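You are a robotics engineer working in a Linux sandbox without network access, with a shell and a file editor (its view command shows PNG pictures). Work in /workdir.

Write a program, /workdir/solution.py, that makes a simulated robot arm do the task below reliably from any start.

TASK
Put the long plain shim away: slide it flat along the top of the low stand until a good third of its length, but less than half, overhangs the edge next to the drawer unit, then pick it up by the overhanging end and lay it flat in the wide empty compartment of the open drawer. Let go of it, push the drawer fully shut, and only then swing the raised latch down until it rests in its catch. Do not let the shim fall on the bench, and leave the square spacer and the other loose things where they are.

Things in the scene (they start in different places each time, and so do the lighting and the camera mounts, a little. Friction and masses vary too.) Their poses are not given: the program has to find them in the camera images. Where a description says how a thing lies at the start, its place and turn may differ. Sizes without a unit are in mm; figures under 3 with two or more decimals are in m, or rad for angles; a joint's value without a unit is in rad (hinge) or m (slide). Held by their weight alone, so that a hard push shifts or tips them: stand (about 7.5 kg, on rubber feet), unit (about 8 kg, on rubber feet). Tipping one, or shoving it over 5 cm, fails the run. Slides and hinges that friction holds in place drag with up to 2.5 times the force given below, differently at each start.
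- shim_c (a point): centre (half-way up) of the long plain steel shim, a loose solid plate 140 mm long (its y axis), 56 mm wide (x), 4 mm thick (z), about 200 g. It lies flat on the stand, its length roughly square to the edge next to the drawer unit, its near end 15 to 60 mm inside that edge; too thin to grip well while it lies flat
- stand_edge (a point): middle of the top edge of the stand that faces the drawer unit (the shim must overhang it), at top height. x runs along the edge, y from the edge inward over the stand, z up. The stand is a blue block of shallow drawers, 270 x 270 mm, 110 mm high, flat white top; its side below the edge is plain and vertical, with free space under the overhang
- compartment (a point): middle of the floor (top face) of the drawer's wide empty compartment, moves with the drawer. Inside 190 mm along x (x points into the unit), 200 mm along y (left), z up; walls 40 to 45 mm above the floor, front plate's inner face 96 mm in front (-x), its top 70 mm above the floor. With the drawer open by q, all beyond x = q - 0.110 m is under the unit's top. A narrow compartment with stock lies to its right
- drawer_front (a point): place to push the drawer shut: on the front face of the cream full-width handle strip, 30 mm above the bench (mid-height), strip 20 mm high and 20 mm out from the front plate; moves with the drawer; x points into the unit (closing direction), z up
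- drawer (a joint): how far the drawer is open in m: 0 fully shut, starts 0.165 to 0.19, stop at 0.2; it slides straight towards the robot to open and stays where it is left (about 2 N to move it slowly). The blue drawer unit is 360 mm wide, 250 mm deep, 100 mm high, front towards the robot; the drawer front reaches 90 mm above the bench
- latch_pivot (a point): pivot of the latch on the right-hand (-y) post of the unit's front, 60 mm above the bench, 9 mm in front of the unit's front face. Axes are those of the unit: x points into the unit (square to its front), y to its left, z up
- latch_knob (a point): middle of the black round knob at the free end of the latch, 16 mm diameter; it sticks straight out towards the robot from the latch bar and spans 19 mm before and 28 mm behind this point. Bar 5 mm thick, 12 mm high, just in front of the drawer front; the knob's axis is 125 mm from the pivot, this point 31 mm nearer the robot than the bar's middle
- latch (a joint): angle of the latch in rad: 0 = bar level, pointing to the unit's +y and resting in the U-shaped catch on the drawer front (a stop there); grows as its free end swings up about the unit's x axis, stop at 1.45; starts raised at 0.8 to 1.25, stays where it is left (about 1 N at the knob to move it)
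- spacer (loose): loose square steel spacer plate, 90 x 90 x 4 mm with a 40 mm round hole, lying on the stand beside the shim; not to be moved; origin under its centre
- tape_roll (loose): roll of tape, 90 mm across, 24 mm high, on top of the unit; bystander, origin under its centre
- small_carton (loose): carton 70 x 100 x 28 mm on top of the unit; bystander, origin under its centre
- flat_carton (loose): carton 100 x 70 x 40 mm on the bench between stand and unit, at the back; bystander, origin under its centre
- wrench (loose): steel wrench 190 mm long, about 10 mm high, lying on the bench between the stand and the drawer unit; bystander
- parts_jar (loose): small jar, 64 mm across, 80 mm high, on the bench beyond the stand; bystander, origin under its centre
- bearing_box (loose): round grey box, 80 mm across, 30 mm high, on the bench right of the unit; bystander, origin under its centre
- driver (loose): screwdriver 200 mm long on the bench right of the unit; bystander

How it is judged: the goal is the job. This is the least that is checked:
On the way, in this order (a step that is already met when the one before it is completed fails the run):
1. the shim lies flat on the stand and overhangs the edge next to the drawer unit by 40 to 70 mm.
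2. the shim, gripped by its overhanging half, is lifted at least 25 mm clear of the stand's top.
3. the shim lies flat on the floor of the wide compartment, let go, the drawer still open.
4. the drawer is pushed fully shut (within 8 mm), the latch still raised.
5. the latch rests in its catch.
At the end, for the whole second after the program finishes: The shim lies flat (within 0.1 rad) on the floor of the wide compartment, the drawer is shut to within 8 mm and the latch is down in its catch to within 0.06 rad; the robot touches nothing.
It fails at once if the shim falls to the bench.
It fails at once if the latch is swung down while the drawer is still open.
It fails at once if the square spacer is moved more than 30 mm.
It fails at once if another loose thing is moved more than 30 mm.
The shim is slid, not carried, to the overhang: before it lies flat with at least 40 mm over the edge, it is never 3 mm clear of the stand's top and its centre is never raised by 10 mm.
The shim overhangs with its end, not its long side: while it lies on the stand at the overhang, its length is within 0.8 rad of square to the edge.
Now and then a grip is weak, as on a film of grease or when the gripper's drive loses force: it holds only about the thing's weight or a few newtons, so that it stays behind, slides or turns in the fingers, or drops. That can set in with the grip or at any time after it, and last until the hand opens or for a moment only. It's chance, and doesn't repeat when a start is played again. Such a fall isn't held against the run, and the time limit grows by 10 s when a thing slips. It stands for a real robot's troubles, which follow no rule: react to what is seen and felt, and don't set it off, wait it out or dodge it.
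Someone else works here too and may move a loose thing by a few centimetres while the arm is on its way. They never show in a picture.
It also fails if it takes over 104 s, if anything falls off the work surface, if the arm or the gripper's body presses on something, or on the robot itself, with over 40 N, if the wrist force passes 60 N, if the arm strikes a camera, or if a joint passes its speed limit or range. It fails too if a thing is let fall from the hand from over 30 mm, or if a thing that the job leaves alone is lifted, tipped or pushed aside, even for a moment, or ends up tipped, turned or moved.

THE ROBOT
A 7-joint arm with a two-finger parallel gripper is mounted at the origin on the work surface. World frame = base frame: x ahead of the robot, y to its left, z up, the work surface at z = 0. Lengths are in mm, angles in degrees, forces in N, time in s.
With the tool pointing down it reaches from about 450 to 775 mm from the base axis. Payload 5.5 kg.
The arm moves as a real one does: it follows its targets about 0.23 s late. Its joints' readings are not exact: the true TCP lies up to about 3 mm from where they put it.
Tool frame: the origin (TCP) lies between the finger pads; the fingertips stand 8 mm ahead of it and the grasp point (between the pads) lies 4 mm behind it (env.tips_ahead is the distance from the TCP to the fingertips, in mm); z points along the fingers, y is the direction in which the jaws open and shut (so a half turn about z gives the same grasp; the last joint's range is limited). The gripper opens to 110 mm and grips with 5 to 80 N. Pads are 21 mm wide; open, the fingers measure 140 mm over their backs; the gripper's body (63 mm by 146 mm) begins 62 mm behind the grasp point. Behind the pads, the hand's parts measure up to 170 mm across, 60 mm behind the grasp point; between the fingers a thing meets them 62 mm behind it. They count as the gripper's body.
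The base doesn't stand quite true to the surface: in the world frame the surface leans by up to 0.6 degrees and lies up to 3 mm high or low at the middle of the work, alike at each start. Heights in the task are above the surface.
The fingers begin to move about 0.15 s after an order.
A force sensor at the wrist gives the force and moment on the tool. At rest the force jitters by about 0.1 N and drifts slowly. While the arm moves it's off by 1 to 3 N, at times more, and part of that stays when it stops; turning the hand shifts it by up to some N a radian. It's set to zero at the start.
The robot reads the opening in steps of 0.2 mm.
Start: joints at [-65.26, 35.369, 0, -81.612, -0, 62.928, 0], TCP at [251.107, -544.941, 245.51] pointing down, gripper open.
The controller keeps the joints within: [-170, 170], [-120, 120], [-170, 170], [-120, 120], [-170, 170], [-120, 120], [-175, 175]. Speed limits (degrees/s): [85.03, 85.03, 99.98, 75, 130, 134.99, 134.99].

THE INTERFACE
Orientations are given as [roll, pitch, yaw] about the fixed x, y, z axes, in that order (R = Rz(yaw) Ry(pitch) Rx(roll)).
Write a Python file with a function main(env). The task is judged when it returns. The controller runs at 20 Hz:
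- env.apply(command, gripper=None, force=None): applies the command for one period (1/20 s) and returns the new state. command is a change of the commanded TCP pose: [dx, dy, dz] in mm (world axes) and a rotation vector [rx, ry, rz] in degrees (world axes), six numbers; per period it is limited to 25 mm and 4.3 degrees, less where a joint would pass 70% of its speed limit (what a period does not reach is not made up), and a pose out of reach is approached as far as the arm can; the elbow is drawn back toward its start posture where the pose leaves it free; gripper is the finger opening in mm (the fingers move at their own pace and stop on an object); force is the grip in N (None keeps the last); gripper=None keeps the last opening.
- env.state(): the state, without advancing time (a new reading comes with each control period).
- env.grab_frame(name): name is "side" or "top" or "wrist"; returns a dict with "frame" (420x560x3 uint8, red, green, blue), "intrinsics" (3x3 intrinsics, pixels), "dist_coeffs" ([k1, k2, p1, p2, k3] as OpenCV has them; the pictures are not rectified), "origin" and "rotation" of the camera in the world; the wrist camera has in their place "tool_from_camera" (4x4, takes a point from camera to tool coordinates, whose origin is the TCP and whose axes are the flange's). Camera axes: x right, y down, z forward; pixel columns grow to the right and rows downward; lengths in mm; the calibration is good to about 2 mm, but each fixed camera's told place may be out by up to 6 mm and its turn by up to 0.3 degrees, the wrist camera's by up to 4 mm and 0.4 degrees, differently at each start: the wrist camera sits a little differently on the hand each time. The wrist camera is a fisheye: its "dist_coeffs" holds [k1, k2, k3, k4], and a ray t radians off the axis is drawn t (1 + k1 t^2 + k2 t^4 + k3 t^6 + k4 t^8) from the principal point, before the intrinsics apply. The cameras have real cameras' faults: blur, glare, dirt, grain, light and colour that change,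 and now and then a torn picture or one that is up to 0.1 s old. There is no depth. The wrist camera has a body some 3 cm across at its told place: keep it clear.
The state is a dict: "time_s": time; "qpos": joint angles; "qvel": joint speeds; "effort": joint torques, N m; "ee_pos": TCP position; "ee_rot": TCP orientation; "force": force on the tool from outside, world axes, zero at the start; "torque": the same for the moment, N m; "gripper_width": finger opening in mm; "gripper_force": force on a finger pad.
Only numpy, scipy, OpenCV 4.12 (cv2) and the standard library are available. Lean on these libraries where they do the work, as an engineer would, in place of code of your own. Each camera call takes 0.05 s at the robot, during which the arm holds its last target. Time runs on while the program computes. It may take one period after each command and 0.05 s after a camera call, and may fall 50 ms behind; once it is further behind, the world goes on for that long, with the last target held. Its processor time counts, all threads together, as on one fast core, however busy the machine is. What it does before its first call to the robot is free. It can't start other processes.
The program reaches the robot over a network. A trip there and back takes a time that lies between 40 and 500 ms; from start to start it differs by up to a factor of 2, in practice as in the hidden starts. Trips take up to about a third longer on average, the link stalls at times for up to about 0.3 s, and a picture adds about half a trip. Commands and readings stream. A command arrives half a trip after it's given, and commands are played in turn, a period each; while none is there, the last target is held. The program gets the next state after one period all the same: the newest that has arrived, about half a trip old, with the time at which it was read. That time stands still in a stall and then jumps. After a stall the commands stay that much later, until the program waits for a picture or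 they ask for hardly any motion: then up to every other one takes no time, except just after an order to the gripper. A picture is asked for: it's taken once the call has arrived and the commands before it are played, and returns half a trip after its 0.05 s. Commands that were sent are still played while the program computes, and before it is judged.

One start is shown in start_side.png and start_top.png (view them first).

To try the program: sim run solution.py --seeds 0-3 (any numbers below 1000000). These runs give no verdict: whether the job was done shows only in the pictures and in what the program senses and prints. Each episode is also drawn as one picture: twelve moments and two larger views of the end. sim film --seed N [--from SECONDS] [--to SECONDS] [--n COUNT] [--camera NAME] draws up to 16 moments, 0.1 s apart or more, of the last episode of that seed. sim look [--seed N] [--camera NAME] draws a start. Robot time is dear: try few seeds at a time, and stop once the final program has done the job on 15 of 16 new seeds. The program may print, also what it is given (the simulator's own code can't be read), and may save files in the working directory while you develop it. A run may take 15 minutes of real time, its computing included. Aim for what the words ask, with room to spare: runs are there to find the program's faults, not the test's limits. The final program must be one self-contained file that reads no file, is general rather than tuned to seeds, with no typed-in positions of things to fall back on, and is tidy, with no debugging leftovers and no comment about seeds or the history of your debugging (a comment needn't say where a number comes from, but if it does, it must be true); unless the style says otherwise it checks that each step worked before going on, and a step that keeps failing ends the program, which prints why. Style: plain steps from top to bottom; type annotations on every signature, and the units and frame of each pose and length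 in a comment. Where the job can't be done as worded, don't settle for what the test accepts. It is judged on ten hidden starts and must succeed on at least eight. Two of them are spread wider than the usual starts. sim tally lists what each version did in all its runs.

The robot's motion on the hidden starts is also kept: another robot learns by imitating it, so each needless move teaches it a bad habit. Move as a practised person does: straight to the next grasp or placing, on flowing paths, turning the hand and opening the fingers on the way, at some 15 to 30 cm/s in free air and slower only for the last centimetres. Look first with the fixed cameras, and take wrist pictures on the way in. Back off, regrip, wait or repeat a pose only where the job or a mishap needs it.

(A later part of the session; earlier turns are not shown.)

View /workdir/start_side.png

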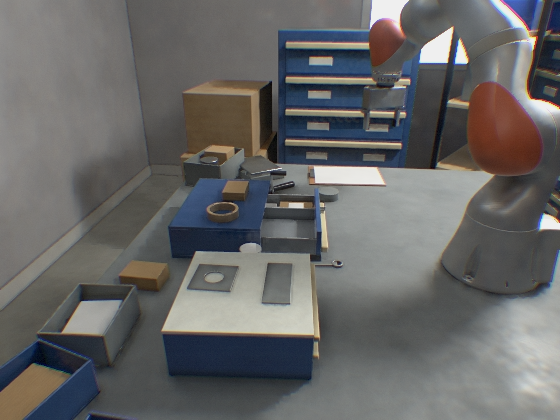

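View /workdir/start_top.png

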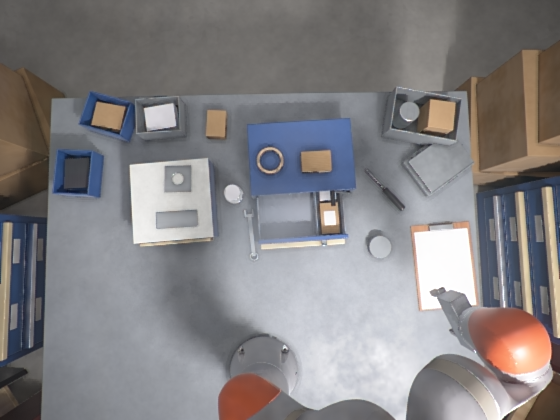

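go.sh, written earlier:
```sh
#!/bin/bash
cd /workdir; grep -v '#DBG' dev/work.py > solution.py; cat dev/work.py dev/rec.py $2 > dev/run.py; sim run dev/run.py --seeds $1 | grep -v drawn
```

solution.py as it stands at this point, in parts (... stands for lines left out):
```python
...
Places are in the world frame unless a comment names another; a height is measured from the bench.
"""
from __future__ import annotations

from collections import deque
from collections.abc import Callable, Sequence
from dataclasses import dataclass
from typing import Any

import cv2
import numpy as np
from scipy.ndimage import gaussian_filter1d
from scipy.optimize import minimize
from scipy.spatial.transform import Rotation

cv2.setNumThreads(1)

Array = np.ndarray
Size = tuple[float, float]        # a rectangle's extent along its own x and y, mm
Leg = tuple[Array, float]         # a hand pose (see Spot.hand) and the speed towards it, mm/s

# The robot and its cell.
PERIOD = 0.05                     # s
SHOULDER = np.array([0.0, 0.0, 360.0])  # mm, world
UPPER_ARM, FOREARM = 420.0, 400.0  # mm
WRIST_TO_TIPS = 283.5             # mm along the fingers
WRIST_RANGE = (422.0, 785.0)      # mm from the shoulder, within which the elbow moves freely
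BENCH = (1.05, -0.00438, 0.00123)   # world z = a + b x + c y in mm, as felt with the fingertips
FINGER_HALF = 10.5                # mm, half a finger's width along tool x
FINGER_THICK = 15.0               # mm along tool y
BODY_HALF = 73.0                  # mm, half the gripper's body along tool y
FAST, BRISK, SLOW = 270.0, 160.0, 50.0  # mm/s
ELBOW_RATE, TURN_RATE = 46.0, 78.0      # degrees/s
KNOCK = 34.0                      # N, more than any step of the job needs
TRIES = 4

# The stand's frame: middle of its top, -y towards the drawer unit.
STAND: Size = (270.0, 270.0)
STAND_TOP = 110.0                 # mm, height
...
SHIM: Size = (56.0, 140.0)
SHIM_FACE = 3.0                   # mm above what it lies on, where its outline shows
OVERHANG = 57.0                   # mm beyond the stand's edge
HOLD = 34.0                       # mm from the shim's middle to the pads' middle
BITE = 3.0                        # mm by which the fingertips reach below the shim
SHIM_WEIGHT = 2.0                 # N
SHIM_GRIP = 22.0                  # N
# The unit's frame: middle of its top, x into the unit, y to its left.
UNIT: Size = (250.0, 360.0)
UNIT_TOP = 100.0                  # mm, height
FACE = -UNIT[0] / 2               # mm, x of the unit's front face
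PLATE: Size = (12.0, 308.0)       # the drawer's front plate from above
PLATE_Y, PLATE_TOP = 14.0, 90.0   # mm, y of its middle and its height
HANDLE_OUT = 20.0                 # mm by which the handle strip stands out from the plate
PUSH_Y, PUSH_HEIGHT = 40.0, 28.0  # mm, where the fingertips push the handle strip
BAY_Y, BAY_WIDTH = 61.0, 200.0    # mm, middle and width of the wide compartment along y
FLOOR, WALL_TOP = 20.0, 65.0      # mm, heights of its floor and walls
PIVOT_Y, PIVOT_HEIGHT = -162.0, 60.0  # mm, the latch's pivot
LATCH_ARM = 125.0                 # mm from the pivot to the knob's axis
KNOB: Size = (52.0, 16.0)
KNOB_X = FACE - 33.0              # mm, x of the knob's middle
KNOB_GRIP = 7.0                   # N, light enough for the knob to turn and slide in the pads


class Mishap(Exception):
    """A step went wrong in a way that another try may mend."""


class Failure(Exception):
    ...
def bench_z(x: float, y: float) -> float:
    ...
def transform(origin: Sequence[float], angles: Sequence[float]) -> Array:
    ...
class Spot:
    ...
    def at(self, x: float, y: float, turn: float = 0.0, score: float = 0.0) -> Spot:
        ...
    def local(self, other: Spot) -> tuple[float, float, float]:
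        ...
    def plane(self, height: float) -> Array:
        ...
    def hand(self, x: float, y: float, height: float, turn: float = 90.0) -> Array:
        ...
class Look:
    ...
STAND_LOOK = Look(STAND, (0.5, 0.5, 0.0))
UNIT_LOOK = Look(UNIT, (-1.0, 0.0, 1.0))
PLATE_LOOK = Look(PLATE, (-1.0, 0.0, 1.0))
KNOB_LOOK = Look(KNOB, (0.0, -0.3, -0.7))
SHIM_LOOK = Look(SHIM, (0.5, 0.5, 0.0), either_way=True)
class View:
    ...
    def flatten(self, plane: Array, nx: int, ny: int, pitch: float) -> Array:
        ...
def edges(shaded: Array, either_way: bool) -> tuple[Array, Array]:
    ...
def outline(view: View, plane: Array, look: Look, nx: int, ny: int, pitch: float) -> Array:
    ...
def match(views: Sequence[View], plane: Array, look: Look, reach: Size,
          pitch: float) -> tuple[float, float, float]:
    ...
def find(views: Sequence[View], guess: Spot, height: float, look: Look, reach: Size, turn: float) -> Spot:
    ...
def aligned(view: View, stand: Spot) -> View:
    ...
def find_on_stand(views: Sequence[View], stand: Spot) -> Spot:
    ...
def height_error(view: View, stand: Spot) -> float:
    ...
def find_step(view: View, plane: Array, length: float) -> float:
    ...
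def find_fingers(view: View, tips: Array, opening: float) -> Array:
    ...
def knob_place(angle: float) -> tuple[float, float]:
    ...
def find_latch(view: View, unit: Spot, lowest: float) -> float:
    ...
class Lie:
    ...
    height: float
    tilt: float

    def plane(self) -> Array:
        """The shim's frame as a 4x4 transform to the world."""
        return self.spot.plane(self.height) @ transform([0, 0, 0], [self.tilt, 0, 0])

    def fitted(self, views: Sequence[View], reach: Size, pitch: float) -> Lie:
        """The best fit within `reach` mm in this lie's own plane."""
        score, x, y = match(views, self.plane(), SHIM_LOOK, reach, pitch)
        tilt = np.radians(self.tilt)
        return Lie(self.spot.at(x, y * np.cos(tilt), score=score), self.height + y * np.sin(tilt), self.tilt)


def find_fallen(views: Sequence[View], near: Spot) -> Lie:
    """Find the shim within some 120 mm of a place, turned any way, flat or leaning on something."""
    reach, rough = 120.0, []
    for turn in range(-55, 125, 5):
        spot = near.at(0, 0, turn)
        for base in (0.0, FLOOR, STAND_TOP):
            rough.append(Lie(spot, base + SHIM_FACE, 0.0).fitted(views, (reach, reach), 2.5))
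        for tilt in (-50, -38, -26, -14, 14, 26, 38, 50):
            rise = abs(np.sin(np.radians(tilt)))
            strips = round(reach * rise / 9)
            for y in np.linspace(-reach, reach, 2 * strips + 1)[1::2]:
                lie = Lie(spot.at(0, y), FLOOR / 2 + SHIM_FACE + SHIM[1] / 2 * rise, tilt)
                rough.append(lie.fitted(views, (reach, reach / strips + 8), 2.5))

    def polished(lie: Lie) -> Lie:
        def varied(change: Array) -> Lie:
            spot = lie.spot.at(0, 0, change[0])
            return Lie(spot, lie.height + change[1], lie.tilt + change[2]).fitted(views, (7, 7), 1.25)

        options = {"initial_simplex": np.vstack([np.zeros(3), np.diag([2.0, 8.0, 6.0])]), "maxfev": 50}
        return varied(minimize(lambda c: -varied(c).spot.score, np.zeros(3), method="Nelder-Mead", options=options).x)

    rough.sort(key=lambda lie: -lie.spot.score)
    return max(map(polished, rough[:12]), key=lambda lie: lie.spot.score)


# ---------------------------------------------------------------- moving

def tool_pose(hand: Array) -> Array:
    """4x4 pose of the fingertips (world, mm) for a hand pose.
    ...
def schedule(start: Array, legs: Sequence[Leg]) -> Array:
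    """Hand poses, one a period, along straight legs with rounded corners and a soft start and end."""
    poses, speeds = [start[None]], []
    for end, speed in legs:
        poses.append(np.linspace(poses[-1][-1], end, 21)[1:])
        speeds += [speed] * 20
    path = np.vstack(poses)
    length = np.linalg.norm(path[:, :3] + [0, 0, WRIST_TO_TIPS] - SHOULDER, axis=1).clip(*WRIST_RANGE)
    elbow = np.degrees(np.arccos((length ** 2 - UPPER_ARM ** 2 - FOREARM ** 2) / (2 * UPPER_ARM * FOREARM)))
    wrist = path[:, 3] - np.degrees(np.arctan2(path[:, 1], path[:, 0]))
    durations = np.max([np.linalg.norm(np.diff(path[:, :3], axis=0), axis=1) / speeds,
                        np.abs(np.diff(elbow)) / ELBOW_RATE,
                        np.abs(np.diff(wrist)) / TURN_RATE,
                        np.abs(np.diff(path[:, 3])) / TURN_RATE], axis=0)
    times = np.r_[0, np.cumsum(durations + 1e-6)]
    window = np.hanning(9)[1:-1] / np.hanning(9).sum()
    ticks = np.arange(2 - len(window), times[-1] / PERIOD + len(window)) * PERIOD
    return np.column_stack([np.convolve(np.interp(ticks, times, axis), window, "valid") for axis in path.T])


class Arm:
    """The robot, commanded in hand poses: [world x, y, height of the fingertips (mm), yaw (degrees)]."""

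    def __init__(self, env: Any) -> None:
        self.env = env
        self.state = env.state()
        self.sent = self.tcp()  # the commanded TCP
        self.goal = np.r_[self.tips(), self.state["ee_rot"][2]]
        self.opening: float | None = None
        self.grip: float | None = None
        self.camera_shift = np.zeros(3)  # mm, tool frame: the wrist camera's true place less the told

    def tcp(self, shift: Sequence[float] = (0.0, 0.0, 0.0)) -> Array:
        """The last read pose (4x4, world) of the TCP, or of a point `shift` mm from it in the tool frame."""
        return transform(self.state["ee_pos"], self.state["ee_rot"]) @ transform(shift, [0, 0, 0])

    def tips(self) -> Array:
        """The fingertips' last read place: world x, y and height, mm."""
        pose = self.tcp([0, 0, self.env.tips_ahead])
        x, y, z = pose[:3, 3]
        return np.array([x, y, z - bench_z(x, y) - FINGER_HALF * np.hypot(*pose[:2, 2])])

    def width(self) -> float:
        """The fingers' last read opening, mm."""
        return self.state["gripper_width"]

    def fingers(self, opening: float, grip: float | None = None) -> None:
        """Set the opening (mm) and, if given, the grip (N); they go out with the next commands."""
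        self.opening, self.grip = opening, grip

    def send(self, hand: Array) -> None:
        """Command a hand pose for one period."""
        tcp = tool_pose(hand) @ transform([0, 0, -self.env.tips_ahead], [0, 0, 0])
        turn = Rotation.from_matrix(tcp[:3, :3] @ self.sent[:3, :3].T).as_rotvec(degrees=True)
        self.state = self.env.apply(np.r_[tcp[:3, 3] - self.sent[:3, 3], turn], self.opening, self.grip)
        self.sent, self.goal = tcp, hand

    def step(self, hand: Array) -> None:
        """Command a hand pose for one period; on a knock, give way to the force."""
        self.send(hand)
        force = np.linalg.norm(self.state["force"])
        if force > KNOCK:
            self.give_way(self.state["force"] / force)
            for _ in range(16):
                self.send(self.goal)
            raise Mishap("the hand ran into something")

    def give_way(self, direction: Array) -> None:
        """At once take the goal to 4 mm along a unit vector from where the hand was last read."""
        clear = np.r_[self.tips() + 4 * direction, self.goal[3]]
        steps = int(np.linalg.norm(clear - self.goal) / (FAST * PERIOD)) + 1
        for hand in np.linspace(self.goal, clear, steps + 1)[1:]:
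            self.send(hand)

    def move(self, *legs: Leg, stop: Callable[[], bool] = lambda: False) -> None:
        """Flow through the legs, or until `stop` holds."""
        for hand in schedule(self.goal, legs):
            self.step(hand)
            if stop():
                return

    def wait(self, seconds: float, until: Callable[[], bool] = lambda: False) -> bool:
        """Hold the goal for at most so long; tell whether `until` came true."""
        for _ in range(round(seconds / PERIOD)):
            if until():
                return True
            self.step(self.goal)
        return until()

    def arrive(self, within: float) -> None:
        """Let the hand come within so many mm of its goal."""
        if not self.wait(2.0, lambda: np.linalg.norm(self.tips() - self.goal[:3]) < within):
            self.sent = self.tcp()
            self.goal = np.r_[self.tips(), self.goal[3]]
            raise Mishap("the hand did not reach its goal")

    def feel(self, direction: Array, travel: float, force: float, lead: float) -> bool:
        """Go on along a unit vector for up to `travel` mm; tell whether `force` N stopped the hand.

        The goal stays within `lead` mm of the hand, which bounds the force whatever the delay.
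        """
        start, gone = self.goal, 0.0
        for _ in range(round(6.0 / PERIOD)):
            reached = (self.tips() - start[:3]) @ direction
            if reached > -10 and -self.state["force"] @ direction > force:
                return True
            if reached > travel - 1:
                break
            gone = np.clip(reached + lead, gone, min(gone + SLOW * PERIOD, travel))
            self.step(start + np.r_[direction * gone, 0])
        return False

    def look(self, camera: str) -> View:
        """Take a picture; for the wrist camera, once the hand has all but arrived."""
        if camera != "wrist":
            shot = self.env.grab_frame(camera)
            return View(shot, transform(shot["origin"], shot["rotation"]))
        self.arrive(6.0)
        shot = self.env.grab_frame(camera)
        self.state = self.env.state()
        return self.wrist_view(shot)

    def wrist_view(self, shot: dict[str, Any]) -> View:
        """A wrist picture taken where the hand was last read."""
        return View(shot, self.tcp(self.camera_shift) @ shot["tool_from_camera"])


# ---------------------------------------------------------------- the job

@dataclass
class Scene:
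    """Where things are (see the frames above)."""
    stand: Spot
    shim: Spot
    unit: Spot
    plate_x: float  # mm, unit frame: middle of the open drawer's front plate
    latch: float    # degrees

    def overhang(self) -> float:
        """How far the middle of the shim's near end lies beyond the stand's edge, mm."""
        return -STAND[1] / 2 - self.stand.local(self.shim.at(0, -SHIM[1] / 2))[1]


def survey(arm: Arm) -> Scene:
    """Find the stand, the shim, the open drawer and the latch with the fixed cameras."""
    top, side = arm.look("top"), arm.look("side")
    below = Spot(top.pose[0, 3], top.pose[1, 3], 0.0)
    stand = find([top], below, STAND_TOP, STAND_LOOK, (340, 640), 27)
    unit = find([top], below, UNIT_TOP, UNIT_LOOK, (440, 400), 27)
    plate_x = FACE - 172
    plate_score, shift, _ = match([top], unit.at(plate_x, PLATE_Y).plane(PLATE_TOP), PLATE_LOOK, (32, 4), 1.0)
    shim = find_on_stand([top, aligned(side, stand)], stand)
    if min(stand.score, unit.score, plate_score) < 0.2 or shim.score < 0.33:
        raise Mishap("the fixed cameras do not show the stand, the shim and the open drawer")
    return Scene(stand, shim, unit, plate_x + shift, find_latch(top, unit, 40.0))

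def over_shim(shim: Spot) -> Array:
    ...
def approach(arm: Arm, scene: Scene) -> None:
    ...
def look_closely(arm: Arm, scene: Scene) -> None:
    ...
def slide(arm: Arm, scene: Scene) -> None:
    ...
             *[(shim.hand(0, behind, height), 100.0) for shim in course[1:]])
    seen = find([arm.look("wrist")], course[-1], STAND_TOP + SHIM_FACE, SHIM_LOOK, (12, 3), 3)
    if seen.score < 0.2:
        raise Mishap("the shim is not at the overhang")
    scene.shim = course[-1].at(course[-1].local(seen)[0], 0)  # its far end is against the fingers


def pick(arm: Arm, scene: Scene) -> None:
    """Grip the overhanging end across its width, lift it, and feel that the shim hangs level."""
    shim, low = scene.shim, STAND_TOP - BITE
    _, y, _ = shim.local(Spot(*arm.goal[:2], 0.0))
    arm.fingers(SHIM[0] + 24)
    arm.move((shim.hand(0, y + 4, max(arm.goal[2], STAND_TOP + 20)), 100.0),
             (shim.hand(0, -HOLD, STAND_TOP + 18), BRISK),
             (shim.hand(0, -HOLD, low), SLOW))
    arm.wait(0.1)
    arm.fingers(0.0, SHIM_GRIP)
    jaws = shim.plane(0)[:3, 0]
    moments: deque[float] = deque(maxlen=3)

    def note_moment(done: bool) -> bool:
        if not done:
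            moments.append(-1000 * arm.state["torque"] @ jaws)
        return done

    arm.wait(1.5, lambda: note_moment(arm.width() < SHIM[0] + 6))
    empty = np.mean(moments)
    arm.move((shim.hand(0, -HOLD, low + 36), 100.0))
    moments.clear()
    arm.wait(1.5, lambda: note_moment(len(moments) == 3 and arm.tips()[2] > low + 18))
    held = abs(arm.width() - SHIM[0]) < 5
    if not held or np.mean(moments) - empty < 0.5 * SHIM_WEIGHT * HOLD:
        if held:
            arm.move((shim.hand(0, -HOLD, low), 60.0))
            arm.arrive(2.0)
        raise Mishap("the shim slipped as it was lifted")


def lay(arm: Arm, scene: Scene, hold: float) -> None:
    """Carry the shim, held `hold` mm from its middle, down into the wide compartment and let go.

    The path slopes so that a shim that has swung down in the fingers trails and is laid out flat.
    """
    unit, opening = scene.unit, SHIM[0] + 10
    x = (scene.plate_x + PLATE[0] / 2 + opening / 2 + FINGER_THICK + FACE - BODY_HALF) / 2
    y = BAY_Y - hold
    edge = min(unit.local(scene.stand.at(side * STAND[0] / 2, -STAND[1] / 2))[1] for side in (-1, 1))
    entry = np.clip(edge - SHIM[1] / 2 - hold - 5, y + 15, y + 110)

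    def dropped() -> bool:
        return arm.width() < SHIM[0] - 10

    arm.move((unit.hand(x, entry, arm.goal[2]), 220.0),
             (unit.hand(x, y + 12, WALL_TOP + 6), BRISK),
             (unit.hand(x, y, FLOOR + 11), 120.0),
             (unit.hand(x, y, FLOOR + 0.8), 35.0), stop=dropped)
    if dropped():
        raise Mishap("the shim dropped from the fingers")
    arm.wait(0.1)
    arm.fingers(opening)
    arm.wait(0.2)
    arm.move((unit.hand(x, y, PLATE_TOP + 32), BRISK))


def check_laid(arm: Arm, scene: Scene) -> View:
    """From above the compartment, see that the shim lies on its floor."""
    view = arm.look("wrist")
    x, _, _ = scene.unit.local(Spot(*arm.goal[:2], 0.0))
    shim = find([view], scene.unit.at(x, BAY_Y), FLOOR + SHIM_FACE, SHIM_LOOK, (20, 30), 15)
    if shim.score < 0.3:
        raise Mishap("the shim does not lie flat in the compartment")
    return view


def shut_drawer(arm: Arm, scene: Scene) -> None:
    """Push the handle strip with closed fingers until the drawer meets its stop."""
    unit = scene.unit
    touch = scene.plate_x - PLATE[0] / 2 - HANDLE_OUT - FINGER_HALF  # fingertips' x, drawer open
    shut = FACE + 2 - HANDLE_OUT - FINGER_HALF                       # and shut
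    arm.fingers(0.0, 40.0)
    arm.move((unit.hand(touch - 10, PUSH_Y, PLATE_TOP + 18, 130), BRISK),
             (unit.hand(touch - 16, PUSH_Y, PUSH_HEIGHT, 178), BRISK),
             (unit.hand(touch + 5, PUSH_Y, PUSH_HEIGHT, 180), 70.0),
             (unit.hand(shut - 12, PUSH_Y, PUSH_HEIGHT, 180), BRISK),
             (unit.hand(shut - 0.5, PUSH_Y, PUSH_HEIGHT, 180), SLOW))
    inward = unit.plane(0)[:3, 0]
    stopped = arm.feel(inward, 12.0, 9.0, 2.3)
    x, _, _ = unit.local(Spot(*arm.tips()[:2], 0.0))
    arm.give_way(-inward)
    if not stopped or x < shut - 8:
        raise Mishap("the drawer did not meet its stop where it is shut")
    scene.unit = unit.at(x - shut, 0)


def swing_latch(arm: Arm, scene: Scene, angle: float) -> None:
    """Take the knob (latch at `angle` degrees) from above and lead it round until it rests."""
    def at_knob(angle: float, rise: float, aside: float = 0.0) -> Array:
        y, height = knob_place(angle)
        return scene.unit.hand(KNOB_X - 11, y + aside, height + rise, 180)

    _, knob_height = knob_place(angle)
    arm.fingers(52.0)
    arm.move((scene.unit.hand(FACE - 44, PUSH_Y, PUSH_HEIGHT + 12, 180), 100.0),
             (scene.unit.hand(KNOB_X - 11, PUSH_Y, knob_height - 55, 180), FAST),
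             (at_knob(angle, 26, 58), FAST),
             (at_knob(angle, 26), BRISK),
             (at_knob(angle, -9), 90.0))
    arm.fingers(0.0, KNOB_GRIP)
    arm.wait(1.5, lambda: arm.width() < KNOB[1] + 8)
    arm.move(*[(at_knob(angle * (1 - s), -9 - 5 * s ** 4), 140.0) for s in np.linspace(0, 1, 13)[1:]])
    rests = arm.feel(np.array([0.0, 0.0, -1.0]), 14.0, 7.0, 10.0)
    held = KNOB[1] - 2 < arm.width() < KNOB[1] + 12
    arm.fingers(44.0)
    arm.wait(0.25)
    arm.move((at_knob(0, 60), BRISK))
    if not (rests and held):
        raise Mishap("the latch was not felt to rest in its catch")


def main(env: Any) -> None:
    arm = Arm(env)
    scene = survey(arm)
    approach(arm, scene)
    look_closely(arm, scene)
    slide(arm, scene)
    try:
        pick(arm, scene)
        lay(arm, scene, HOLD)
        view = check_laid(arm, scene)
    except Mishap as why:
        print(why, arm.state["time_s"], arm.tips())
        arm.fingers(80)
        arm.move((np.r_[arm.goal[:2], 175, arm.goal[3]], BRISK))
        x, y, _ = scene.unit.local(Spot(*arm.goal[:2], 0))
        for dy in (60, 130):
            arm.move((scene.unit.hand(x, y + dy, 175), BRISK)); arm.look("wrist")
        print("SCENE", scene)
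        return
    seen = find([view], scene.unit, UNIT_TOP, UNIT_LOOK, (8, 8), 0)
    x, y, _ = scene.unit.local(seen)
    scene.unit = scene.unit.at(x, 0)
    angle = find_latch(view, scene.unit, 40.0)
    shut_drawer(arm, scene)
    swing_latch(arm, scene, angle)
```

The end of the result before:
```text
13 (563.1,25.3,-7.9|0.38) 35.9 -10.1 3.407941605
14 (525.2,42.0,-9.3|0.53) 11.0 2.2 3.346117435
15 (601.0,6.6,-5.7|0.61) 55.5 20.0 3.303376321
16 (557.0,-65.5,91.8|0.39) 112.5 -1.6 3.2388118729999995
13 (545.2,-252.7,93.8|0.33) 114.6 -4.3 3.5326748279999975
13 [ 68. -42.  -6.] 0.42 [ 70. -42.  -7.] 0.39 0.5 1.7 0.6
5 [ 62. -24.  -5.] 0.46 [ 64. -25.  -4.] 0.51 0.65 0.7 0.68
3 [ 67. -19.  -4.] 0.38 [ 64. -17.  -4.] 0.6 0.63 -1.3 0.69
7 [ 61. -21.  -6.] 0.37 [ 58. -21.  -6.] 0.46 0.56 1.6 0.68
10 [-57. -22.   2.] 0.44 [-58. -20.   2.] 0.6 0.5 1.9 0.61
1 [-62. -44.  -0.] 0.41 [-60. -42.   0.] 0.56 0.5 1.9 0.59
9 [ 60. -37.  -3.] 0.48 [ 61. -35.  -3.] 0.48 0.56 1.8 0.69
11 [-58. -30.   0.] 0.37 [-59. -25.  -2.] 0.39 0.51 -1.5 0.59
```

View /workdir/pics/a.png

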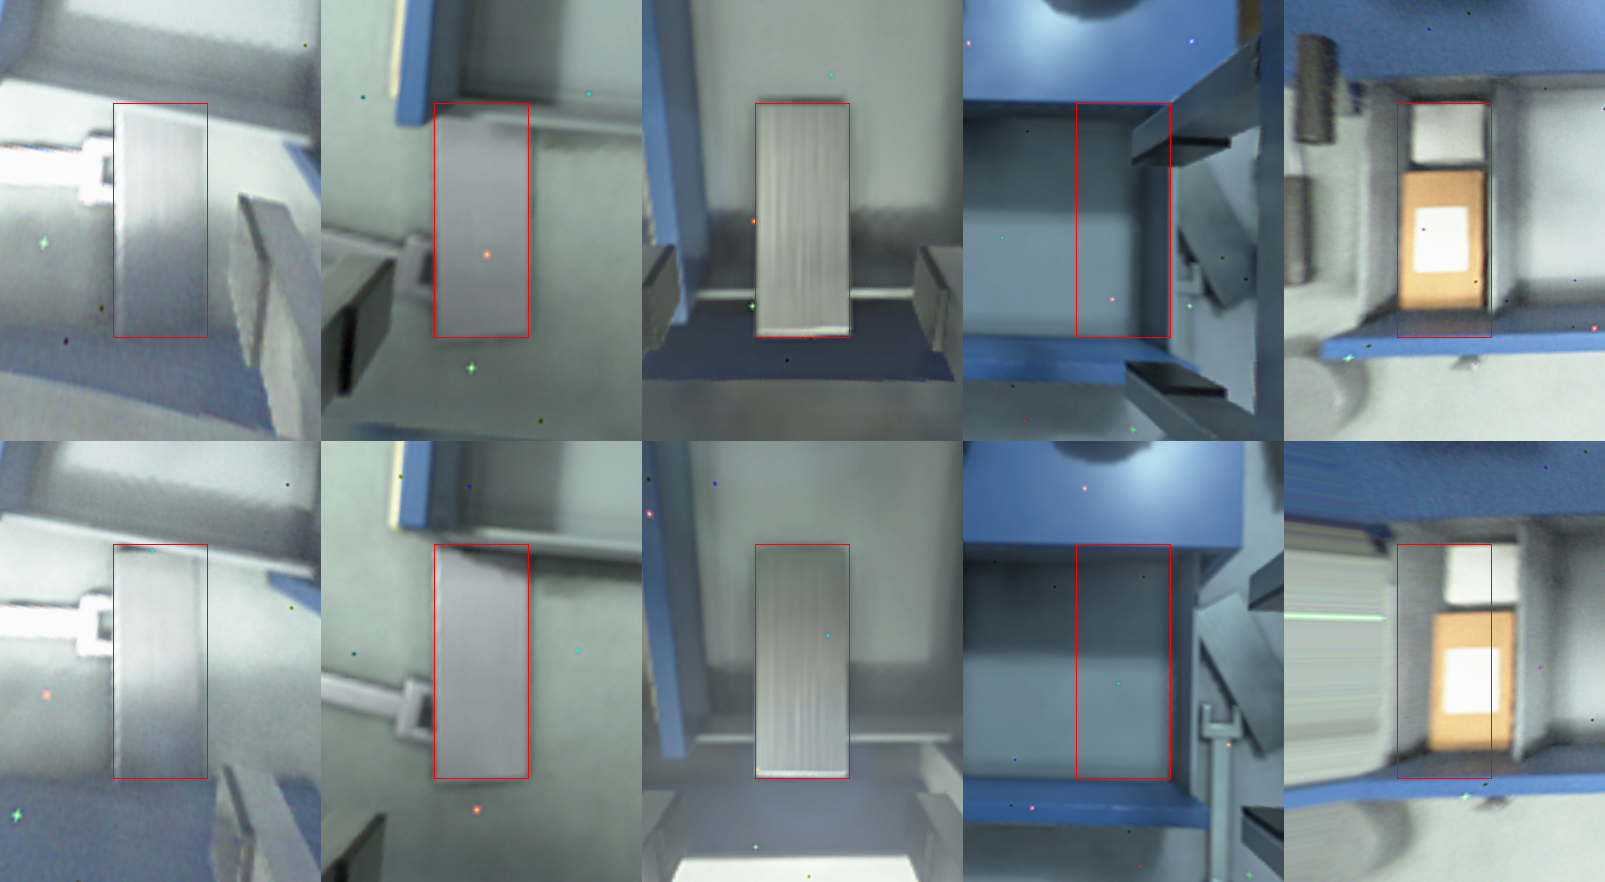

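```bash
cd /workdir; python - <<'E'
s=open('dev/work.py').read()
def rep(a,b):
    global s
    assert s.count(a)==1,(a,s.count(a)); s=s.replace(a,b)
rep('''def find_fallen(views: Sequence[View], near: Spot) -> Lie:
    """Find the shim within some 120 mm of a place, turned any way, flat or leaning on something."""''','''def find_fallen(views: Sequence[View], near: Spot, ground: Callable[[Spot], float]) -> Lie:
    """Find the shim within some 120 mm of a place, turned any way, flat or leaning on the ground."""''')
rep('''    rough.sort(key=lambda lie: -lie.spot.score)
    return max(map(polished, rough[:12]), key=lambda lie: lie.spot.score)
''','''    def merit(lie: Lie) -> float:
        gaps = [height - ground(spot) for spot, height in map(lie.along, np.linspace(-60, 60, 7))]
        return lie.spot.score if -12 < min(gaps) < 30 else 0.0  # neither in the air nor inside a thing

    rough.sort(key=lambda lie: -lie.spot.score)
    return max(map(polished, sorted(rough[:200], key=merit)[-12:]), key=merit)
''')
rep('''    def fitted(self''','''    def along(self, y: float) -> tuple[Spot, float]:
        """The place and height (mm) of the point `y` mm along the shim from its middle."""
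        tilt = np.radians(self.tilt)
        return self.spot.at(0, y * np.cos(tilt)), self.height + y * np.sin(tilt)

    def fitted(self''')
rep('''        tilt = np.radians(self.tilt)
        return Lie(self.spot.at(x, y * np.cos(tilt), score=score), self.height + y * np.sin(tilt), self.tilt)''','''        spot, height = self.along(y)
        return Lie(spot.at(x, 0, score=score), height, self.tilt)''')
rep('''    latch: float    # degrees
''','''    latch: float    # degrees
    hold: float = HOLD  # mm from the shim's middle towards its -y end, where the fingers have it
''')
rep('''self.shim.at(0, -SHIM[1] / 2))[1]
''','''self.shim.at(0, -SHIM[1] / 2))[1]

    def ground(self, spot: Spot) -> float:
        """The height (mm) of the bench, the stand, the unit or the open drawer at a place."""
        x, y, _ = self.stand.local(spot)
        if abs(x) < STAND[0] / 2 and abs(y) < STAND[1] / 2:
            return STAND_TOP
        x, y, _ = self.unit.local(spot)
        if abs(x) < UNIT[0] / 2 and abs(y) < UNIT[1] / 2:
            return UNIT_TOP
        if not (self.plate_x - PLATE[0] / 2 < x < FACE and abs(y - PLATE_Y) < PLATE[1] / 2):
            return 0.0
        if x < self.plate_x + PLATE[0] / 2:
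            return PLATE_TOP
        return FLOOR if abs(y - BAY_Y) < BAY_WIDTH / 2 else WALL_TOP
''')
rep('''    def width(self)''','''    def spot(self) -> Spot:
        """The fingertips' last read place as a frame square to the world."""
        return Spot(*self.tips()[:2], 0.0)

    def width(self)''')
rep('''    def fingers(self''','''    def holds_shim(self) -> bool:
        """Whether the fingers are shut on something as wide as the shim."""
        return self.opening == 0 and abs(self.width() - SHIM[0]) < 8

    def fingers(self''')
rep("BODY_HALF = 73.0                  # mm, half the gripper's body along tool y\n","BODY_HALF = (31.5, 73.0)          # mm, half the gripper's body along tool x and y\nBODY_ABOVE = 72.0                 # mm from the fingertips to the body\n")
rep("FACE - BODY_HALF)","FACE - BODY_HALF[1])")
a=s.index('def pick(')
s=s[:a]+'''def pick(arm: Arm, scene: Scene) -> None:
    """Grip the overhanging end across its width, lift it, and feel that the shim stands out level."""
    shim, low = scene.shim, STAND_TOP - BITE
    arm.fingers(SHIM[0] + 24)
    arm.move((shim.hand(0, shim.local(arm.spot())[1] + 4, max(arm.goal[2], STAND_TOP + 20)), 100.0),
             (shim.hand(0, -HOLD, STAND_TOP + 18), BRISK),
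             (shim.hand(0, -HOLD, low), SLOW))
    arm.wait(0.1)
    arm.fingers(0.0, SHIM_GRIP)
    arm.wait(1.5, lambda: arm.width() < SHIM[0] + 6)
    jaws = shim.plane(0)[:3, 0]
    unloaded = np.mean(list(arm.moments)[:-1], axis=0)
    arm.move((shim.hand(0, -HOLD, low + 36), 100.0))
    arm.wait(1.5, lambda: arm.tips()[2] > low + 20)
    moment = (unloaded - np.mean(arm.moments, axis=0)) @ jaws
    print("lift", arm.state["time_s"], moment, arm.width(), arm.state["gripper_force"], arm.state["force"])  #DBG
    scene.hold = HOLD
    if not arm.holds_shim() or moment < 0.5 * SHIM_WEIGHT * HOLD:
        if arm.holds_shim():
            arm.move((shim.hand(0, -HOLD, low), SLOW))
            arm.arrive(2.0)
        arm.fingers(SHIM[0] + 24)
        arm.wait(0.3)
        raise Mishap("the shim slipped as it was lifted")


def lay(arm: Arm, scene: Scene) -> None:
    """Carry the shim down into the wide compartment and let go.

    The path slopes, so that a shim that has swung down in the fingers trails and is laid out flat.
    """
    unit, opening = scene.unit, SHIM[0] + 10
    x = (scene.plate_x + PLATE[0] / 2 + opening / 2 + FINGER_THICK + FACE - BODY_HALF[1]) / 2
    y = BAY_Y - scene.hold
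    edge = min(unit.local(scene.stand.at(side * STAND[0] / 2, -STAND[1] / 2))[1] for side in (-1, 1))
    entry = np.clip(edge - SHIM[1] / 2 - scene.hold - 5, y + 15, y + 110)
    legs = [(unit.hand(x, entry, STAND_TOP + 33), 220.0),
            (unit.hand(x, y + 12, WALL_TOP + 6), BRISK),
            (unit.hand(x, y, FLOOR + 11), 120.0),
            (unit.hand(x, y, FLOOR + 0.8), 35.0)]
    arm.move(*[leg for leg in legs if leg[0][2] < arm.goal[2] + 1], stop=lambda: not arm.holds_shim())
    arm.wait(0.1)
    scene.shim = Spot(*arm.tips()[:2], unit.yaw).at(0, scene.hold)
    if not arm.holds_shim():
        raise Mishap("the shim dropped from the fingers")
    arm.fingers(opening)
    arm.wait(0.2)
    scene.shim = unit.at(x, BAY_Y)
    arm.move((unit.hand(x, y, PLATE_TOP + 32), BRISK))


def check_laid(arm: Arm, scene: Scene) -> View:
    """From above the compartment, see that the shim lies on its floor; return the picture."""
    view = arm.look("wrist")
    seen = find([view], scene.shim, FLOOR + SHIM_FACE, SHIM_LOOK, (18, 26), 12)
    print("laid", scene.shim, seen)  #DBG
    if seen.score < 0.36:
        scene.shim = scene.shim.at(0, BAY_WIDTH / 2)  # a shim that slips trails behind the hand
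        raise Mishap("the shim is not seen flat in the compartment")
    return view


def stow(arm: Arm, scene: Scene) -> View:
    """Take the shim from the stand into the drawer; return the picture that shows it there."""
    if scene.overhang() < OVERHANG - 8:
        slide(arm, scene)
    pick(arm, scene)
    lay(arm, scene)
    return check_laid(arm, scene)


def choose_hold(views: Sequence[View], scene: Scene, lie: Lie, opening: float) -> tuple[float, float]:
    """Where along a fallen shim (mm from its middle) and how low (mm) the hand fits round it best."""
    def lowest(spot: Spot, half_x: float, half_y: float) -> float:
        return max(scene.ground(spot.at(x, y)) for x in np.linspace(-half_x, half_x, 9)
                   for y in np.linspace(-half_y, half_y, 9))

    def clutter(spot: Spot, height: float) -> float:
        zones = [spot.at(side * (opening / 2 + 10), 0).plane(height) for side in (-1, 1)]
        return max(np.mean([view.flatten(zone, 11, 16, 1.0).mean(axis=2).std() for view in views]) for zone in zones)

    choices = []
    for y in np.arange(-50.0, 51.0, 5.0):
        spot, face = lie.along(y)
        floor = max(lowest(spot, opening / 2 + FINGER_THICK + 3, FINGER_HALF + 4) + 0.6,
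                    lowest(spot, BODY_HALF[1] + 5, BODY_HALF[0] + 5) - BODY_ABOVE + 2)
        if floor < max(face - 5, scene.ground(spot) + 1):
            choices.append((clutter(spot, floor) + abs(y) / 2000, y, max(floor, face - 20)))
    print("choices", np.round(choices, 2).tolist())  #DBG
    if not choices:
        raise Failure("the shim has fallen where the hand does not fit")
    return min(choices)[1:]


def pick_fallen(arm: Arm, scene: Scene, views: Sequence[View], lie: Lie) -> None:
    """Grip a fallen shim across its width and lift it straight up."""
    opening = SHIM[0] + 18
    y, low = choose_hold(views, scene, lie, opening)
    spot, _ = lie.along(y)
    arm.fingers(opening)
    arm.move((spot.hand(0, 0, arm.goal[2]), BRISK), (spot.hand(0, 0, low + 30), BRISK),
             (spot.hand(0, 0, low + 14), SLOW))
    arm.feel(DOWN, 14.0, 5.0, 6.0)
    arm.fingers(0.0, SHIM_GRIP)
    arm.wait(1.5, lambda: arm.width() < SHIM[0] + 6)
    arm.move((spot.hand(0, 0, low + 25), SLOW), (spot.hand(0, 0, SEARCH_HEIGHT), BRISK))
    scene.shim, scene.hold = lie.spot, -y
    if not arm.holds_shim():
        raise Mishap("the fingers did not get hold of the fallen shim")


def stow_again(arm: Arm, scene: Scene) -> View:
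    """After a mishap, see where the shim is and go on from there."""
    if arm.holds_shim():
        arm.fingers(0.0, LIGHT_GRIP)  # a shim that is caught on something can then turn
        lay(arm, scene)
        return check_laid(arm, scene)

    near = Spot(scene.shim.x, scene.shim.y, scene.unit.yaw)
    arm.move((np.r_[arm.goal[:2], SEARCH_HEIGHT, arm.goal[3]], BRISK))
    arm.fingers(WIDE_OPEN)
    arm.move((near.hand(0, 50, SEARCH_HEIGHT), BRISK))
    views = [arm.look("wrist")]
    if scene.ground(near) == STAND_TOP:
        seen = find(views, scene.shim, STAND_TOP + SHIM_FACE, SHIM_LOOK, (30, 30), 15)
        print("again", scene.shim, seen)  #DBG
        if seen.score > 0.33:
            scene.shim = seen
            return stow(arm, scene)

    arm.move((near.hand(0, 130, SEARCH_HEIGHT), BRISK))
    views.append(arm.look("wrist"))
    lie = find_fallen(views, near, scene.ground)
    print("fallen", near, lie)  #DBG
    if lie.spot.score < 0.33:
        scene.shim = near.at(0, -100 if scene.ground(near.at(0, 100)) == STAND_TOP else 100)
        raise Mishap("the shim is not to be seen")
    scene.shim = lie.spot
    under = {scene.ground(lie.along(y)[0]) for y in (-SHIM[1] / 2 + 6, SHIM[1] / 2 - 6)}
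    flat = abs(lie.tilt) < 8 and lie.height < max(under) + 14
    if flat and under == {FLOOR}:
        arm.move((scene.unit.hand((scene.plate_x + FACE) / 2, BAY_Y - HOLD, PLATE_TOP + 32), BRISK))
        return arm.look("wrist")
    if flat and STAND_TOP in under and abs(scene.stand.local(lie.spot)[2]) < 30:
        arm.move((over_shim(lie.spot), BRISK))
        return stow(arm, scene)
    pick_fallen(arm, scene, views, lie)
    lay(arm, scene)
    return check_laid(arm, scene)


def shut_drawer(arm: Arm, scene: Scene) -> None:
    """Push the handle strip with closed fingers until the drawer meets its stop."""
    unit, ahead = scene.unit, PLATE[0] / 2 + HANDLE_OUT + FINGER_HALF
    touch, shut = scene.plate_x - ahead, PLATE_SHUT - ahead  # mm, the fingertips' x in the unit frame
    legs = [(unit.hand(shut - 12, PUSH_Y, PUSH_HEIGHT, 180), BRISK),
            (unit.hand(shut - 0.5, PUSH_Y, PUSH_HEIGHT, 180), SLOW)]
    if arm.goal[2] > PUSH_HEIGHT + 10:
        legs[:0] = [(unit.hand(touch - 10, PUSH_Y, PLATE_TOP + 18, 130), BRISK),
                    (unit.hand(touch - 16, PUSH_Y, PUSH_HEIGHT, 178), BRISK),
                    (unit.hand(touch + 5, PUSH_Y, PUSH_HEIGHT, 180), 70.0)]
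    arm.fingers(0.0, 40.0)
    arm.move(*legs)
    inward = unit.plane(0)[:3, 0]
    stopped = arm.feel(inward, 12.0, 9.0, 2.3)
    beyond = unit.local(arm.spot())[0] - shut
    arm.give_way(-inward)
    print("shut", stopped, beyond, arm.state["time_s"])  #DBG
    if not stopped or beyond < -6:
        raise Mishap("the drawer did not meet its stop where it is shut")
    scene.unit = unit.at(beyond, 0)


def at_knob(unit: Spot, angle: float, rise: float, aside: float = 0.0) -> Array:
    """The hand pose `rise` mm above and `aside` mm left of the knob's grip at a latch angle in degrees."""
    y, height = knob_place(angle)
    return unit.hand(KNOB_GRIP_X, y + aside, height + rise, 180)


def swing_latch(arm: Arm, scene: Scene) -> None:
    """Take the knob from above and lead it round until the latch is felt to rest in its catch."""
    unit, angle = scene.unit, scene.latch
    legs = [(at_knob(unit, angle, 26), BRISK), (at_knob(unit, angle, -9), 90.0)]
    if arm.goal[2] < legs[0][0][2]:
        legs[:0] = [(unit.hand(KNOB_GRIP_X, PUSH_Y, PUSH_HEIGHT + 15, 180), 100.0),
                    (unit.hand(KNOB_GRIP_X, PUSH_Y, knob_place(angle)[1] - 55, 180), FAST),
                    (at_knob(unit, angle, 26, 58), FAST)]
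    arm.fingers(52.0)
    arm.move(*legs)
    arm.fingers(0.0, LIGHT_GRIP)
    arm.wait(1.5, lambda: arm.width() < KNOB[1] + 12)

    def slipped() -> bool:
        return arm.width() < KNOB[1] - 3

    arm.move(*[(at_knob(unit, angle * (1 - s), -9 - 5 * s ** 4), 140.0) for s in np.linspace(0, 1, 13)[1:]],
             stop=slipped)
    rests = not slipped() and arm.feel(DOWN, 14.0, 7.0, 10.0) and not slipped()
    print("latch", angle, rests, arm.width(), arm.state["force"], arm.tips()[2], arm.state["time_s"])  #DBG
    arm.fingers(44.0)
    arm.wait(0.25)
    arm.move((arm.goal + [0, 0, 70, 0], BRISK))
    if not rests:
        raise Mishap("the latch was not felt to rest in its catch")


def swing_latch_again(arm: Arm, scene: Scene) -> None:
    """Look down on the latch to see where it stands, then swing it."""
    above = at_knob(scene.unit, 65, 45)
    arm.move((scene.unit.hand(KNOB_GRIP_X, scene.unit.local(arm.spot())[1], arm.goal[2], 180), 100.0),
             (scene.unit.hand(KNOB_GRIP_X, scene.unit.local(arm.spot())[1], above[2], 180), BRISK), (above, BRISK))
    scene.latch = find_latch(arm.look("wrist"), scene.unit, 0.0)
    swing_latch(arm, scene)


def persist(what: str, first: Callable[[], Result], again: Callable[[], Result] | None = None) -> Result:
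    """Do a step; after each mishap try `again`, or the same step, up to TRIES times in all."""
    for step in [first] + [again or first] * (TRIES - 1):
        try:
            return step()
        except Mishap as mishap:
            print(f"{what}: {mishap}")
    raise Failure(f"{what} went wrong {TRIES} times")


def main(env: Any) -> None:
    arm = Arm(env)
    try:
        # 1. Find everything with the fixed cameras, and look closely from above the shim.
        scene = persist("finding the things", lambda: survey(arm))
        persist("going to the shim", lambda: approach(arm, scene))
        persist("looking at the shim", lambda: look_closely(arm, scene))

        # 2. Slide the shim to the overhang, pick it up and lay it in the drawer.
        view = persist("putting the shim away", lambda: stow(arm, scene), lambda: stow_again(arm, scene))

        # 3. The picture of the shim in the drawer also shows the unit's front and the latch.
        seen = find([view], scene.unit, UNIT_TOP, UNIT_LOOK, (8, 8), 0)
        print("unit", scene.unit.local(seen), seen.score)  #DBG
        scene.unit = scene.unit.at(scene.unit.local(seen)[0], 0)
        from_afar, scene.latch = scene.latch, find_latch(view, scene.unit, 40.0)
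        swing = swing_latch if abs(scene.latch - from_afar) < 7 else swing_latch_again

        # 4. Shut the drawer, and only then latch it.
        persist("shutting the drawer", lambda: shut_drawer(arm, scene))
        persist("latching", lambda: swing(arm, scene), lambda: swing_latch_again(arm, scene))
        print("done: the shim is in the drawer, and the drawer is shut and latched")
    except Failure as failure:
        print(f"stopped: {failure}")
'''
rep("from typing import Any","from typing import Any, TypeVar")
rep("Leg = tuple[Array, float]  ","Result = TypeVar(\"Result\")\nLeg = tuple[Array, float]  ")
rep("KNOB_GRIP = 7.0                   # N, light enough for the knob to turn and slide in the pads\n","KNOB_GRIP_X = FACE - 44.0         # mm, x at which it is gripped, clear of the handle strip\n")
rep("TRIES = 4\n","LIGHT_GRIP = 7.0                  # N, which lets a thing turn and slide in the pads\nWIDE_OPEN = 110.0                 # mm\nSEARCH_HEIGHT = 175.0             # mm, of the fingertips when looking for a lost shim\nDOWN = np.array([0.0, 0.0, -1.0])\nTRIES = 5\n")
rep("HANDLE_OUT = 20.0 ","PLATE_SHUT = FACE + 8.0           # mm, x of its middle when the drawer is shut\nHANDLE_OUT = 20.0 ")
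rep("        self.opening: float | None = None\n","        self.moments: deque[Array] = deque(maxlen=4)  # the last few read, N mm, world axes\n        self.opening: float | None = None\n")
rep("        self.sent, self.goal = tcp, hand\n","        self.sent, self.goal = tcp, hand\n        self.moments.append(1000 * self.state[\"torque\"])\n")
open('dev/work.py','w').write(s)
E
sed -i 's/if _W\[.w.\]==58 and/if _W["w"]==58 and/' dev/h_weak.py
cat > dev/h_drop.py <<'E'
# the fingers let go for a moment at a random time of the first carry
import random as _r
_W={'n':0,'at':None}
def _hook(s,g,f):
    if not s.L: return g,f
    st=s.L[-1][1]
    if _W['at'] is None: _W['at']=_r.SystemRandom().randint(*_RANGE); _print('HOOK',_W)
    if g==0.0 and f==SHIM_GRIP and st['gripper_width']<61 and _W['n']<_W['at']+5:
        _W['n']+=1
        if _W['n']>_W['at']: return 58.0,5.0
    return g,f
E
(cat dev/h_drop.py; echo "_RANGE=(4,10)") > dev/h1.py; (cat dev/h_drop.py; echo "_RANGE=(22,42)") > dev/h2.py
dev/go.sh 13 dev/h1.py; dev/go.sh 0,2,4 dev/h2.py
```

```text
seed 13: stopped at 26.31 s: the force at the wrist passed 60 N (26.31 s, 3.97 s of it while the program computed)
  peaks (forces smoothed over 0.04 s; joint_speed as a share of its limit): {'wrist_N': 60.14, 'joint_speed': 0.52}
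  printed:
    survey (507.4,241.8,-3.0|0.66) (753.4,-231.9,-6.0|0.52) 0.46 0.0 (448.1,224.8,1.0|0.46)
      latch fit 0.16 74.5
    HOOK {'n': 0, 'at': 6}
    close (502.0,239.3,-4.0|0.59) [-0.1  1.2  2. ] (442.4,223.4,0.0|0.00) (442.4,227.4,1.0|0.48) (442.3,226.8,0.5|0.49)
    pushed (439.6,121.4,-4.0|0.00) (442.1,120.7,-4.0|0.45)
    lift 12.48 0.6 58.02 0.0 [0.8 0.8 0.6]
    putting the shim away: the shim slipped as it was lifted
    again (442.1,121.2,-4.0|0.00) (411.8,132.3,-2.0|0.17)
    fallen (442.1,121.2,-6.0|0.00) Lie(spot=(567.1,127.3,85.6|0.43), height=np.float64(111.13660392383748), tilt=np.float64(4.8923611111111125))
    choices [[0.14, -50.0, 110.6], [0.16, -45.0, 110.6], [0.18, -40.0, 110.6], [0.18, -35.0, 110.6], [0.16, -30.0, 110.6], [0.13, -25.0, 110.6], [0.07, -20.0, 110.6], [0.09, -15.0, 110.6], [0.12, -10.0, 110.6], [0.15, -5.0, 110.6], [0.15, 0.0, 110.6], [0.15, 5.0, 110.6], [0.13, 10.0, 110.6], [0.11, 15.0, 110.6], [0.12, 20.0, 110.6], [0.16, 25.0, 110.6], [0.18, 30.0, 110.6], [0.19, 35.0, 110.6], [0.2, 40.0, 110.6], [0.21, 45.0, 110.6], [0.2, 50.0, 110.6]]
    saved r 17
1 run
seed 0: ran (36.43 s, 4.0 s of it while the program computed)
  peaks (forces smoothed over 0.04 s; joint_speed as a share of its limit): {'wrist_N': 18.52, 'joint_speed': 0.41}
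  printed:
    survey (558.1,244.2,-7.0|0.66) (767.9,-197.2,2.5|0.66) 0.56 -7.0 (621.1,194.4,-13.0|0.42)
      latch fit 0.23 50.5
    HOOK {'n': 0, 'at': 33}
    close (553.7,243.5,-7.0|0.60) [-2.1  1.   1.6] (616.7,193.7,-13.0|0.00) (618.7,193.2,-14.5|0.38) (618.2,193.3,-14.5|0.38)
    pushed (603.7,114.5,-7.0|0.00) (603.7,114.0,-7.0|0.47)
    lift 12.19 68.73 55.55 22.0 [ 0.6 -0.6 -1.8]
    putting the shim away: the shim dropped from the fingers
    fallen (534.8,-71.0,2.5|0.00) Lie(spot=(546.0,-138.1,4.2|0.67), height=np.float64(23.033411944955652), tilt=np.float64(-0.1722986381308047))
    unit (np.float64(1.499999999999933), np.float64(-2.749999999999995), np.float64(0.0)) 0.28
      latch fit 0.2 51.25
    shut True -1.93 28.78
    latch 51.25 True 16.35 [-6.3 13.6 10.5] 42.36 33.68
    done: the shim is in the drawer, and the drawer is shut and latched
    saved r 18
seed 2: ran (43.18 s, 3.98 s of it while the program computed)
  peaks (forces smoothed over 0.04 s; joint_speed as a share of its limit): {'wrist_N': 25.96, 'joint_speed': 0.44}
  printed:
    survey (591.0,246.3,-5.5|0.61) (814.0,-131.0,-5.0|0.54) 0.44 5.0 (650.5,214.9,-10.5|0.48)
      latch fit 0.27 61.75
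    HOOK {'n': 0, 'at': 25}
    close (584.2,247.2,-6.5|0.68) [-2.5  0.   0.6] (643.2,214.8,-11.5|0.00) (644.9,215.9,-11.0|0.58) (645.1,215.7,-11.0|0.57)
    pushed (630.0,119.2,-6.5|0.00) (630.5,119.1,-6.5|0.49)
    lift 12.22 56.88 55.55 21.94 [ 0.9 -0.9 -1.3]
    putting the shim away: the shim dropped from the fingers
    fallen (600.7,2.4,-5.0|0.00) Lie(spot=(600.7,-13.1,-4.7|0.51), height=np.float64(48.65953937758153), tilt=np.float64(15.468470243292375))
    choices [[0.07, -50.0, 20.6], [0.07, -45.0, 20.6], [0.07, -40.0, 20.6], [0.06, -35.0, 20.6], [0.06, -30.0, 20.66], [0.06, -25.0, 21.99], [0.05, -20.0, 23.33], [0.05, -15.0, 24.66], [0.05, -10.0, 25.99], [0.04, -5.0, 27.33], [0.04, 0.0, 28.66], [0.04, 5.0, 29.99], [0.04, 10.0, 31.33], [0.08, 15.0, 32.66], [0.12, 20.0, 33.99], [0.15, 25.0, 35.33], [0.16, 30.0, 36.66], [0.15, 35.0, 37.99], [0.13, 40.0, 39.33], [0.08, 45.0, 40.66]]
    laid (595.4,-50.4,-5.0|0.00) (595.5,-48.9,-5.5|0.66)
    unit (np.float64(-1.4681355021762885), np.float64(-2.815870714550248), np.float64(-1.5)) 0.34
      latch fit 0.27 58.75
    shut True 0.65 35.7
    latch 58.75 True 16.13 [-4.5 14.8  9.8] 41.43 40.55
    done: the shim is in the drawer, and the drawer is shut and latched
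    saved r 19
seed 4: ran (43.98 s, 3.93 s of it while the program computed)
  peaks (forces smoothed over 0.04 s; joint_speed as a share of its limit): {'wrist_N': 24.65, 'joint_speed': 0.42}
  printed:
    survey (545.4,355.2,-6.0|0.71) (763.4,-209.5,-4.0|0.58) 0.53 11.0 (485.4,334.3,-6.0|0.48)
      latch fit 0.4 50.5
    HOOK {'n': 0, 'at': 29}
    close (546.0,360.4,-6.5|0.53) [ 1.  -0.1 -2.6] (485.8,340.1,-6.5|0.00) (486.5,338.0,-5.5|0.55) (487.0,338.0,-5.0|0.56)
    pushed (476.8,245.5,-6.5|0.00) (477.3,245.4,-6.5|0.38)
    lift 12.78 84.74 55.55 21.98 [ 0.1  0.3 -2.2]
    putting the shim away: the shim dropped from the fingers
    fallen (530.0,81.3,-4.0|0.00) Lie(spot=(534.0,130.0,-13.0|0.62), height=np.float64(4.530687084813609), tilt=np.float64(-1.4302540751666644))
    choices [[0.22, -50.0, 0.6], [0.19, -45.0, 0.6], [0.17, -40.0, 0.6], [0.13, -35.0, 0.6], [0.09, -30.0, 0.6], [0.08, -25.0, 0.6], [0.06, -20.0, 0.6], [0.06, -15.0, 0.6], [0.05, -10.0, 0.6], [0.06, -5.0, 0.6], [0.06, 0.0, 0.6], [0.06, 5.0, 0.6], [0.06, 10.0, 0.6], [0.06, 15.0, 0.6], [0.06, 20.0, 0.6], [0.06, 25.0, 0.6], [0.06, 30.0, 0.6], [0.07, 35.0, 0.6], [0.08, 40.0, 0.6], [0.09, 45.0, 0.6], [0.09, 50.0, 0.6]]
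    laid (553.7,-128.4,-4.0|0.00) (550.7,-129.2,-3.5|0.59)
    unit (np.float64(4.02181633874596), np.float64(-5.5000951923395816), np.float64(-0.5)) 0.36
      latch fit 0.2 52.75
    shut True 0.12 37.08
    latch 52.75 True 17.7 [ -1.7 -14.4  14.6] 53.31 41.27
    done: the shim is in the drawer, and the drawer is shut and latched
    saved r 20
3 run
```

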